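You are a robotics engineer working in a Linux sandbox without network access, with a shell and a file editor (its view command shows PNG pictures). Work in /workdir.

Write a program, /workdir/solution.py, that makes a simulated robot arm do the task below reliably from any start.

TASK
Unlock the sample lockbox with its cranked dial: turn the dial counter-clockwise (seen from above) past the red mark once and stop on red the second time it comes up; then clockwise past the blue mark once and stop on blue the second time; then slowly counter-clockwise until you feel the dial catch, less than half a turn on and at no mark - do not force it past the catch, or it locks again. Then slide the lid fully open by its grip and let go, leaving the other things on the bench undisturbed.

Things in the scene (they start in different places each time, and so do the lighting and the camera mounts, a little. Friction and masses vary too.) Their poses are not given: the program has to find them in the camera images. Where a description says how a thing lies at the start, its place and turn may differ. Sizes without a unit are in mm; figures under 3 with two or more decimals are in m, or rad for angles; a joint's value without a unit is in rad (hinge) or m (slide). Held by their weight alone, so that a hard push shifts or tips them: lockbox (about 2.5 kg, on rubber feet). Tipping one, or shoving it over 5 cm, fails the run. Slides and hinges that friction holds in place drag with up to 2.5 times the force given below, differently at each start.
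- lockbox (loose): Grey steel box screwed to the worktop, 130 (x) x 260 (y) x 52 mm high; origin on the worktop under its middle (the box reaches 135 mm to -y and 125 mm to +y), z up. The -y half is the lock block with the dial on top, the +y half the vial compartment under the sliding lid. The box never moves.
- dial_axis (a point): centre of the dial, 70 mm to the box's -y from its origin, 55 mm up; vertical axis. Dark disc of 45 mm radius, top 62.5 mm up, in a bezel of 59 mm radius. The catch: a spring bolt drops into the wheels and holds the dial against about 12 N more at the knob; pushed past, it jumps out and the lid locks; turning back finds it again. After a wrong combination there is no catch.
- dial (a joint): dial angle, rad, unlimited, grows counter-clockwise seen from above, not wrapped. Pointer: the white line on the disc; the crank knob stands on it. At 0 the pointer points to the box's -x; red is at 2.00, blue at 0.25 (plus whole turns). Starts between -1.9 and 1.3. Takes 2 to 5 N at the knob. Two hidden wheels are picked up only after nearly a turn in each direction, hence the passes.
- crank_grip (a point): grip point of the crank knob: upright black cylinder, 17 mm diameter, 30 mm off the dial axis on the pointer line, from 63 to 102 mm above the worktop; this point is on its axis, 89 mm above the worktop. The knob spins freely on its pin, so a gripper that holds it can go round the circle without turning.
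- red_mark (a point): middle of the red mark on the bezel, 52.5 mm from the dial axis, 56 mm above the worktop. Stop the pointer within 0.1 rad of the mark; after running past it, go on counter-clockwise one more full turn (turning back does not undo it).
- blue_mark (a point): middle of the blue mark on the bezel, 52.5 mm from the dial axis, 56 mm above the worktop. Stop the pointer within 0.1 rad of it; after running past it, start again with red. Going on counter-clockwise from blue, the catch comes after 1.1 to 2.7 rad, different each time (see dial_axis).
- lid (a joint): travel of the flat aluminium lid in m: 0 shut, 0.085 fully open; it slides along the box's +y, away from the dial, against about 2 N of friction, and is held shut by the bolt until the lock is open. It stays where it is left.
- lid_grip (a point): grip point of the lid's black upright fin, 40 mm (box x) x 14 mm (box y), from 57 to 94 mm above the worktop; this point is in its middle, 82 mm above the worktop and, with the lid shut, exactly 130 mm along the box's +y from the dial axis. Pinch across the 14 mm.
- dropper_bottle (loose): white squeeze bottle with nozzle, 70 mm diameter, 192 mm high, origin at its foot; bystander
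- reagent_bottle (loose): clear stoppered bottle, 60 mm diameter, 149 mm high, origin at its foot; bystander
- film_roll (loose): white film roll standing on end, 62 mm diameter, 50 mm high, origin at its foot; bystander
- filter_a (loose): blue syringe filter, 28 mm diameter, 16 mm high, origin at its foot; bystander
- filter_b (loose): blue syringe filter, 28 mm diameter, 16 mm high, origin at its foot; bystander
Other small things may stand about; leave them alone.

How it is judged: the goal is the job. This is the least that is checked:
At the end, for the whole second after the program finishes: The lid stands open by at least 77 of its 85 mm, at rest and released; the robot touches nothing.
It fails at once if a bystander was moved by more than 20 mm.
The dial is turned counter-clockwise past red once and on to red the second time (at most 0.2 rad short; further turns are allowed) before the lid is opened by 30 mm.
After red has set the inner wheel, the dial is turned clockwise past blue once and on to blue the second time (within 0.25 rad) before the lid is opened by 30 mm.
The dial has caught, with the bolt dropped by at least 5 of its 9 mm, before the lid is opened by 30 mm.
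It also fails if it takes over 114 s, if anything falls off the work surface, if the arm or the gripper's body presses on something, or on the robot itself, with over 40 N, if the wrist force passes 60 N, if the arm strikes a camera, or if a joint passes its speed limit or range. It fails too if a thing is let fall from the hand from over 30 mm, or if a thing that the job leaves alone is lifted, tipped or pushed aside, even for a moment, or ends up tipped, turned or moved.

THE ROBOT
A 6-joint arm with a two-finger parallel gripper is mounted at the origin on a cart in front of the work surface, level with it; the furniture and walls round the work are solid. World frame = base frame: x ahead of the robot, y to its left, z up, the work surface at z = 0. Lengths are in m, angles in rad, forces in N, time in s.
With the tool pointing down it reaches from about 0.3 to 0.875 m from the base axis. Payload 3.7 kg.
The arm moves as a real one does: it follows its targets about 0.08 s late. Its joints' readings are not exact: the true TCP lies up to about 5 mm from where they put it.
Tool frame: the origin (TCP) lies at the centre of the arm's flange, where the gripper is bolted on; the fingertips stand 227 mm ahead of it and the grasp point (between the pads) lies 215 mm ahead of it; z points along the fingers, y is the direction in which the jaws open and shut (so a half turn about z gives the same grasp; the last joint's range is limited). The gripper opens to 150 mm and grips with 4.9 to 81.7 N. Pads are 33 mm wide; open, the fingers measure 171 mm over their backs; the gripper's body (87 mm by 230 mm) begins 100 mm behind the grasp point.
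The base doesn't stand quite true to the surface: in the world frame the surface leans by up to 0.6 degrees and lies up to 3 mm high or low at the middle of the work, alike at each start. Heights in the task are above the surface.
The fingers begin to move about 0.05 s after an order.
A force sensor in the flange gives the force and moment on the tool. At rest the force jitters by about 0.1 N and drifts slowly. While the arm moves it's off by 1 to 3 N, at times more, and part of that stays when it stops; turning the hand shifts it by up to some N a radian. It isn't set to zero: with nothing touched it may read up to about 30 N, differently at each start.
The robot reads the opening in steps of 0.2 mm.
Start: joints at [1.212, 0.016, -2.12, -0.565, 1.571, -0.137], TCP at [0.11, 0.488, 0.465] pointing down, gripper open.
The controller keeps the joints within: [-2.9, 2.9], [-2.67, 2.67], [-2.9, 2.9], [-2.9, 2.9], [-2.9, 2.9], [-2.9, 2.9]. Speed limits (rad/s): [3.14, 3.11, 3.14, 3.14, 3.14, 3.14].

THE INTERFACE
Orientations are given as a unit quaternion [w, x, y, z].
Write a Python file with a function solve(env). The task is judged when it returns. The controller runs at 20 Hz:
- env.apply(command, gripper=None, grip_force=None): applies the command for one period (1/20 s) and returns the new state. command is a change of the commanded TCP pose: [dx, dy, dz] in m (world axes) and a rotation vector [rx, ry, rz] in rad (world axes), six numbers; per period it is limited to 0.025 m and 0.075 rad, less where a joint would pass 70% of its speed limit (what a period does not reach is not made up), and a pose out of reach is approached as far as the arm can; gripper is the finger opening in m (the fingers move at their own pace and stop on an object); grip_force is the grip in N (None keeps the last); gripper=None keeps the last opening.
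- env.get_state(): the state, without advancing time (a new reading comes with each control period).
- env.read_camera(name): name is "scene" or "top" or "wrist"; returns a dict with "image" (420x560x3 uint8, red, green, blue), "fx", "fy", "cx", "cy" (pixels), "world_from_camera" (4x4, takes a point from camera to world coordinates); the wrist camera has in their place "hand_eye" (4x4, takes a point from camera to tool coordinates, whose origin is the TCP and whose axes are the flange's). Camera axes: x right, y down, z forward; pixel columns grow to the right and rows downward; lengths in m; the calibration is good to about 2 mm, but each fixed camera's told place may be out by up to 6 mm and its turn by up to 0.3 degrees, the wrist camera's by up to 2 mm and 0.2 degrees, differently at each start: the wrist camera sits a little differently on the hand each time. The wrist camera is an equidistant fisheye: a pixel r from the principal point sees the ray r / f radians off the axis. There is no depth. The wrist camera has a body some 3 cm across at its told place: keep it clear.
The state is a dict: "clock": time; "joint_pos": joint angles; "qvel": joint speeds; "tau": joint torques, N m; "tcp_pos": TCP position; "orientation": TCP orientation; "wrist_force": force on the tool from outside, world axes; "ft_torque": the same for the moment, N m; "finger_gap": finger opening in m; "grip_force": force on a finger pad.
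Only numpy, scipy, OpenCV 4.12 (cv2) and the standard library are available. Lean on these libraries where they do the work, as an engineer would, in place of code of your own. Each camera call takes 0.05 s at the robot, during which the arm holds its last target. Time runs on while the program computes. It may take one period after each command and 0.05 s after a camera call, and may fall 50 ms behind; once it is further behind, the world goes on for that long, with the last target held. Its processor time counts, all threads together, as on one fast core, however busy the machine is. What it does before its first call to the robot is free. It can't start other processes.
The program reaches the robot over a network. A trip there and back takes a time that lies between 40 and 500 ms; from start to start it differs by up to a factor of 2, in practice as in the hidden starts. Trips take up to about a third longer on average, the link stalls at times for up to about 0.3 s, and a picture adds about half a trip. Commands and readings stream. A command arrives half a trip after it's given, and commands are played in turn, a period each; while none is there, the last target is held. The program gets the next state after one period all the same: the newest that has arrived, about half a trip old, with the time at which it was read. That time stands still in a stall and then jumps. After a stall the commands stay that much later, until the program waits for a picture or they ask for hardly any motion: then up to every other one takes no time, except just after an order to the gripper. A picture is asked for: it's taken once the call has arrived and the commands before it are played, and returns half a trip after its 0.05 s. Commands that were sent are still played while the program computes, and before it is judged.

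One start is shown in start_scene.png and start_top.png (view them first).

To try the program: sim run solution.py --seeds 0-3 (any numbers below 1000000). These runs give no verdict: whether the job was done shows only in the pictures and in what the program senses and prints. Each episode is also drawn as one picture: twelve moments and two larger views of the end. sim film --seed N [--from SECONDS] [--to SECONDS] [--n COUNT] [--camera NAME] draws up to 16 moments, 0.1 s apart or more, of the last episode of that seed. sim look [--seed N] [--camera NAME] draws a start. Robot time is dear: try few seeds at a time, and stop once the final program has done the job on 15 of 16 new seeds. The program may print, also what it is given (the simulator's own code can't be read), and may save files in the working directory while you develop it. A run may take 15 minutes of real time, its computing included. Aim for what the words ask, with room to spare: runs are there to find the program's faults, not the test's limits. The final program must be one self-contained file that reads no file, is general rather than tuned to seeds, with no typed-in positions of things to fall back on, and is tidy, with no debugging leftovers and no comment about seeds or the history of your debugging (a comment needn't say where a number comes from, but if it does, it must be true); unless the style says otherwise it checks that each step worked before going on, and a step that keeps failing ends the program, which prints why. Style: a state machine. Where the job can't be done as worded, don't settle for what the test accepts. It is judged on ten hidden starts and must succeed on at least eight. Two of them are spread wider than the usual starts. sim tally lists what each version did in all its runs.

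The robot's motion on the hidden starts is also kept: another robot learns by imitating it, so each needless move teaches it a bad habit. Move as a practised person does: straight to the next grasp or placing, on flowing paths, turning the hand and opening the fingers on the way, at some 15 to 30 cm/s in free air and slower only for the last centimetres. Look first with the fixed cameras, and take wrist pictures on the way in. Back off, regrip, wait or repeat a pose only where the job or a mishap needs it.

View /workdir/start_scene.png

View /workdir/start_top.png

```bash
cd /workdir; ls -la; sim --help; sim run --help; sim look --help; sim film --help; nproc; python3 -V
```

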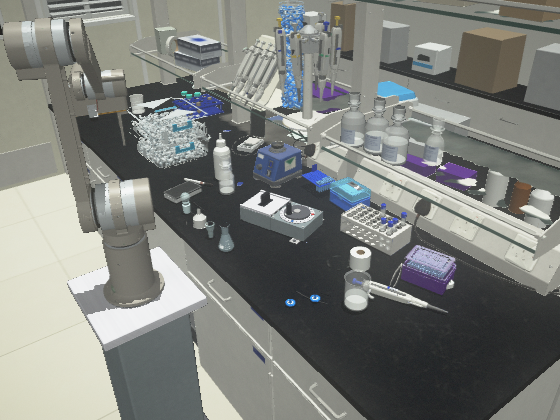

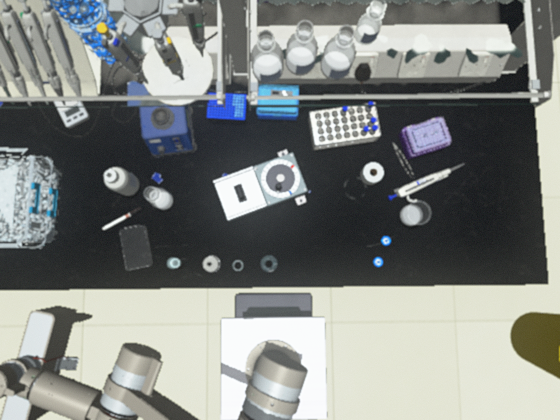

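```text
total 748
drwxr-xr-x  3 agent agent   4096 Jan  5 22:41 .
drwxr-xr-x 23 root  root    4096 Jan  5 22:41 ..
drwxr-xr-x  2 agent agent   4096 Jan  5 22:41 pics
-rw-r--r--  1 agent agent 370982 Jan  1  1970 start_scene.png
-rw-r--r--  1 agent agent 378335 Jan  1  1970 start_top.png
usage: sim [-h] {run,look,film,tally} ...

positional arguments:
  {run,look,film,tally}

options:
  -h, --help            show this help message and exit
usage: sim run [-h] [--seeds SEEDS] [--film] program

positional arguments:
  program

options:
  -h, --help     show this help message and exit
  --seeds SEEDS
  --film
usage: sim look [-h] [--seed SEED] [--camera CAMERA]

options:
  -h, --help       show this help message and exit
  --seed SEED
  --camera CAMERA
usage: sim film [-h] [--seed SEED] [--from START] [--to STOP] [--n N]
                [--camera CAMERA]

options:
  -h, --help       show this help message and exit
  --seed SEED
  --from START
  --to STOP
  --n N
  --camera CAMERA
4
Python 3.13.15
```

```bash
cd /workdir; mkdir -p d; cat > probe.py <<'E'
import numpy as np, pickle, time, os
def solve(env):
    s=env.get_state(); print(s)
    o={'s':s}
    for n in ('top','scene','wrist'):
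        c=env.read_camera(n); o[n]=c
        print(n,{k:v for k,v in c.items() if k!='image'}, env.get_state()['clock'])
    k=abs(hash(o['top']['world_from_camera'].tobytes()))%100000
    pickle.dump(o,open(f'd/p_{k}.pkl','wb')); print(k)
E
sim run probe.py --seeds 0-1; for s in 2 3 4 5; do sim look --seed $s --camera top; done; sim look --seed 0 --camera wrist; ls pics d
```

```text
seed 0: ran (2.22 s)
  peaks (forces smoothed over 0.04 s; joint_speed as a share of its limit): {'wrist_N': 0.04, 'joint_speed': 0.0}
  printed:
    {'clock': 0.0, 'joint_pos': array([ 1.2121955 ,  0.01616991, -2.12046437, -0.56427585,  1.57079986,
           -0.13680371]), 'qvel': array([ 1.20309314e-03, -2.78761868e-03, -1.90696995e-03,  7.26311256e-05,
           -1.51697786e-03,  2.52854753e-04]), 'tau': array([ 1.64241877e-01, -2.11393366e+01,  1.67324611e+01, -4.78719699e+00,
           -4.79299857e-03,  1.13328996e-02]), 'tcp_pos': array([0.10989954, 0.48756759, 0.46477779]), 'orientation': array([ 3.98506914e-04,  7.81019312e-01,  6.24506384e-01, -6.71743459e-04]), 'wrist_force': array([ 2.50162114,  4.16335793, -6.93249471]), 'ft_torque': array([ 0.10884647, -0.14384194, -0.0456537 ]), 'grip_force': 0.0, 'finger_gap': 0.149919}
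    top {'fx': 441.063796623886, 'fy': 441.063796623886, 'cx': 276.06739445721064, 'cy': 209.07834754435586, 'world_from_camera': array([[ 0.0026545 , -0.99147977,  0.13023373,  0.32154156],
           [-0.999992  , -0.00224223,  0.00331216,  0.01027889],
           [-0.00299193, -0.13024148, -0.99147779,  1.3841763 ],
           [ 0.        ,  0.        ,  0.        ,  1.        ]])} 0.2
    scene {'fx': 508.86517727397256, 'fy': 508.86517727397256, 'cx': 275.5901195771972, 'cy': 206.50293118685008, 'world_from_camera': array([[ 0.81868411, -0.30957028,  0.48365543, -0.33722008],
           [-0.57372788, -0.40524285,  0.71176861, -1.19877   ],
           [-0.0243445 , -0.86020025, -0.50937498,  0.92878167],
           [ 0.        ,  0.        ,  0.        ,  1.        ]])} 0.5083
    wrist {'fx': 342.61530430558383, 'fy': 342.61530430558383, 'cx': 285.2678712901129, 'cy': 205.88435685838272, 'hand_eye': array([[ 9.19453621e-04, -9.76259632e-01, -2.16601675e-01,
             6.98873317e-02],
           [ 9.99999153e-01,  1.09713835e-03, -7.00082507e-04,
            -1.90533736e-02],
           [ 9.21104296e-04, -2.16600848e-01,  9.76259814e-01,
             2.01987540e-02],
           [ 0.00000000e+00,  0.00000000e+00,  0.00000000e+00,
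             1.00000000e+00]])} 0.825
    15300
seed 1: ran (2.19 s)
  peaks (forces smoothed over 0.04 s; joint_speed as a share of its limit): {'wrist_N': 0.04, 'joint_speed': 0.0}
  printed:
    {'clock': 0.0, 'joint_pos': array([ 1.21219705,  0.01617133, -2.12046653, -0.56427739,  1.57080029,
           -0.13679962]), 'qvel': array([-0.00018823, -0.00180683, -0.00161022,  0.00082626,  0.00235464,
            0.00200838]), 'tau': array([  0.17027621, -21.17582613,  16.7462335 ,  -4.7830645 ,
             0.02595661,   0.02611536]), 'tcp_pos': array([0.10989871, 0.48756764, 0.46477636]), 'orientation': array([ 3.98842059e-04,  7.81020106e-01,  6.24505391e-01, -6.72727473e-04]), 'wrist_force': array([ 0.44186246, -4.42875417, -1.80004077]), 'ft_torque': array([-0.03468533,  0.02185419, -0.03803626]), 'grip_force': 0.0, 'finger_gap': 0.149919}
    top {'fx': 441.063796623886, 'fy': 441.063796623886, 'cx': 276.06739445721064, 'cy': 209.07834754435586, 'world_from_camera': array([[-1.92485850e-02, -9.94202366e-01,  1.05788215e-01,
             3.21354788e-01],
           [-9.99814660e-01,  1.91796543e-02, -1.66899363e-03,
            -3.89444902e-04],
           [-3.69663973e-04, -1.05800734e-01, -9.94387283e-01,
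             1.37963817e+00],
           [ 0.00000000e+00,  0.00000000e+00,  0.00000000e+00,
             1.00000000e+00]])} 0.2083
    scene {'fx': 508.86517727397256, 'fy': 508.86517727397256, 'cx': 275.5901195771972, 'cy': 206.50293118685008, 'world_from_camera': array([[ 0.82286502, -0.28772117,  0.49000989, -0.32107178],
           [-0.56823539, -0.41862871,  0.70841975, -1.18039888],
           [ 0.00130484, -0.86137479, -0.50796827,  0.93167402],
           [ 0.        ,  0.        ,  0.        ,  1.        ]])} 0.5417
    wrist {'fx': 342.61530430558383, 'fy': 342.61530430558383, 'cx': 285.2678712901129, 'cy': 205.88435685838272, 'hand_eye': array([[ 9.19453621e-04, -9.76259632e-01, -2.16601675e-01,
             6.98874170e-02],
           [ 9.99999153e-01,  1.09713835e-03, -7.00082507e-04,
            -1.90537344e-02],
           [ 9.21104296e-04, -2.16600848e-01,  9.76259814e-01,
             2.02003137e-02],
           [ 0.00000000e+00,  0.00000000e+00,  0.00000000e+00,
             1.00000000e+00]])} 0.8167
    45136
2 run
picture: /workdir/pics/look_1.png
picture: /workdir/pics/look_2.png
picture: /workdir/pics/look_3.png
picture: /workdir/pics/look_4.png
picture: /workdir/pics/look_5.png
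d:
p_15300.pkl
p_45136.pkl

pics:
look_1.png
look_2.png
look_3.png
look_4.png
look_5.png
```

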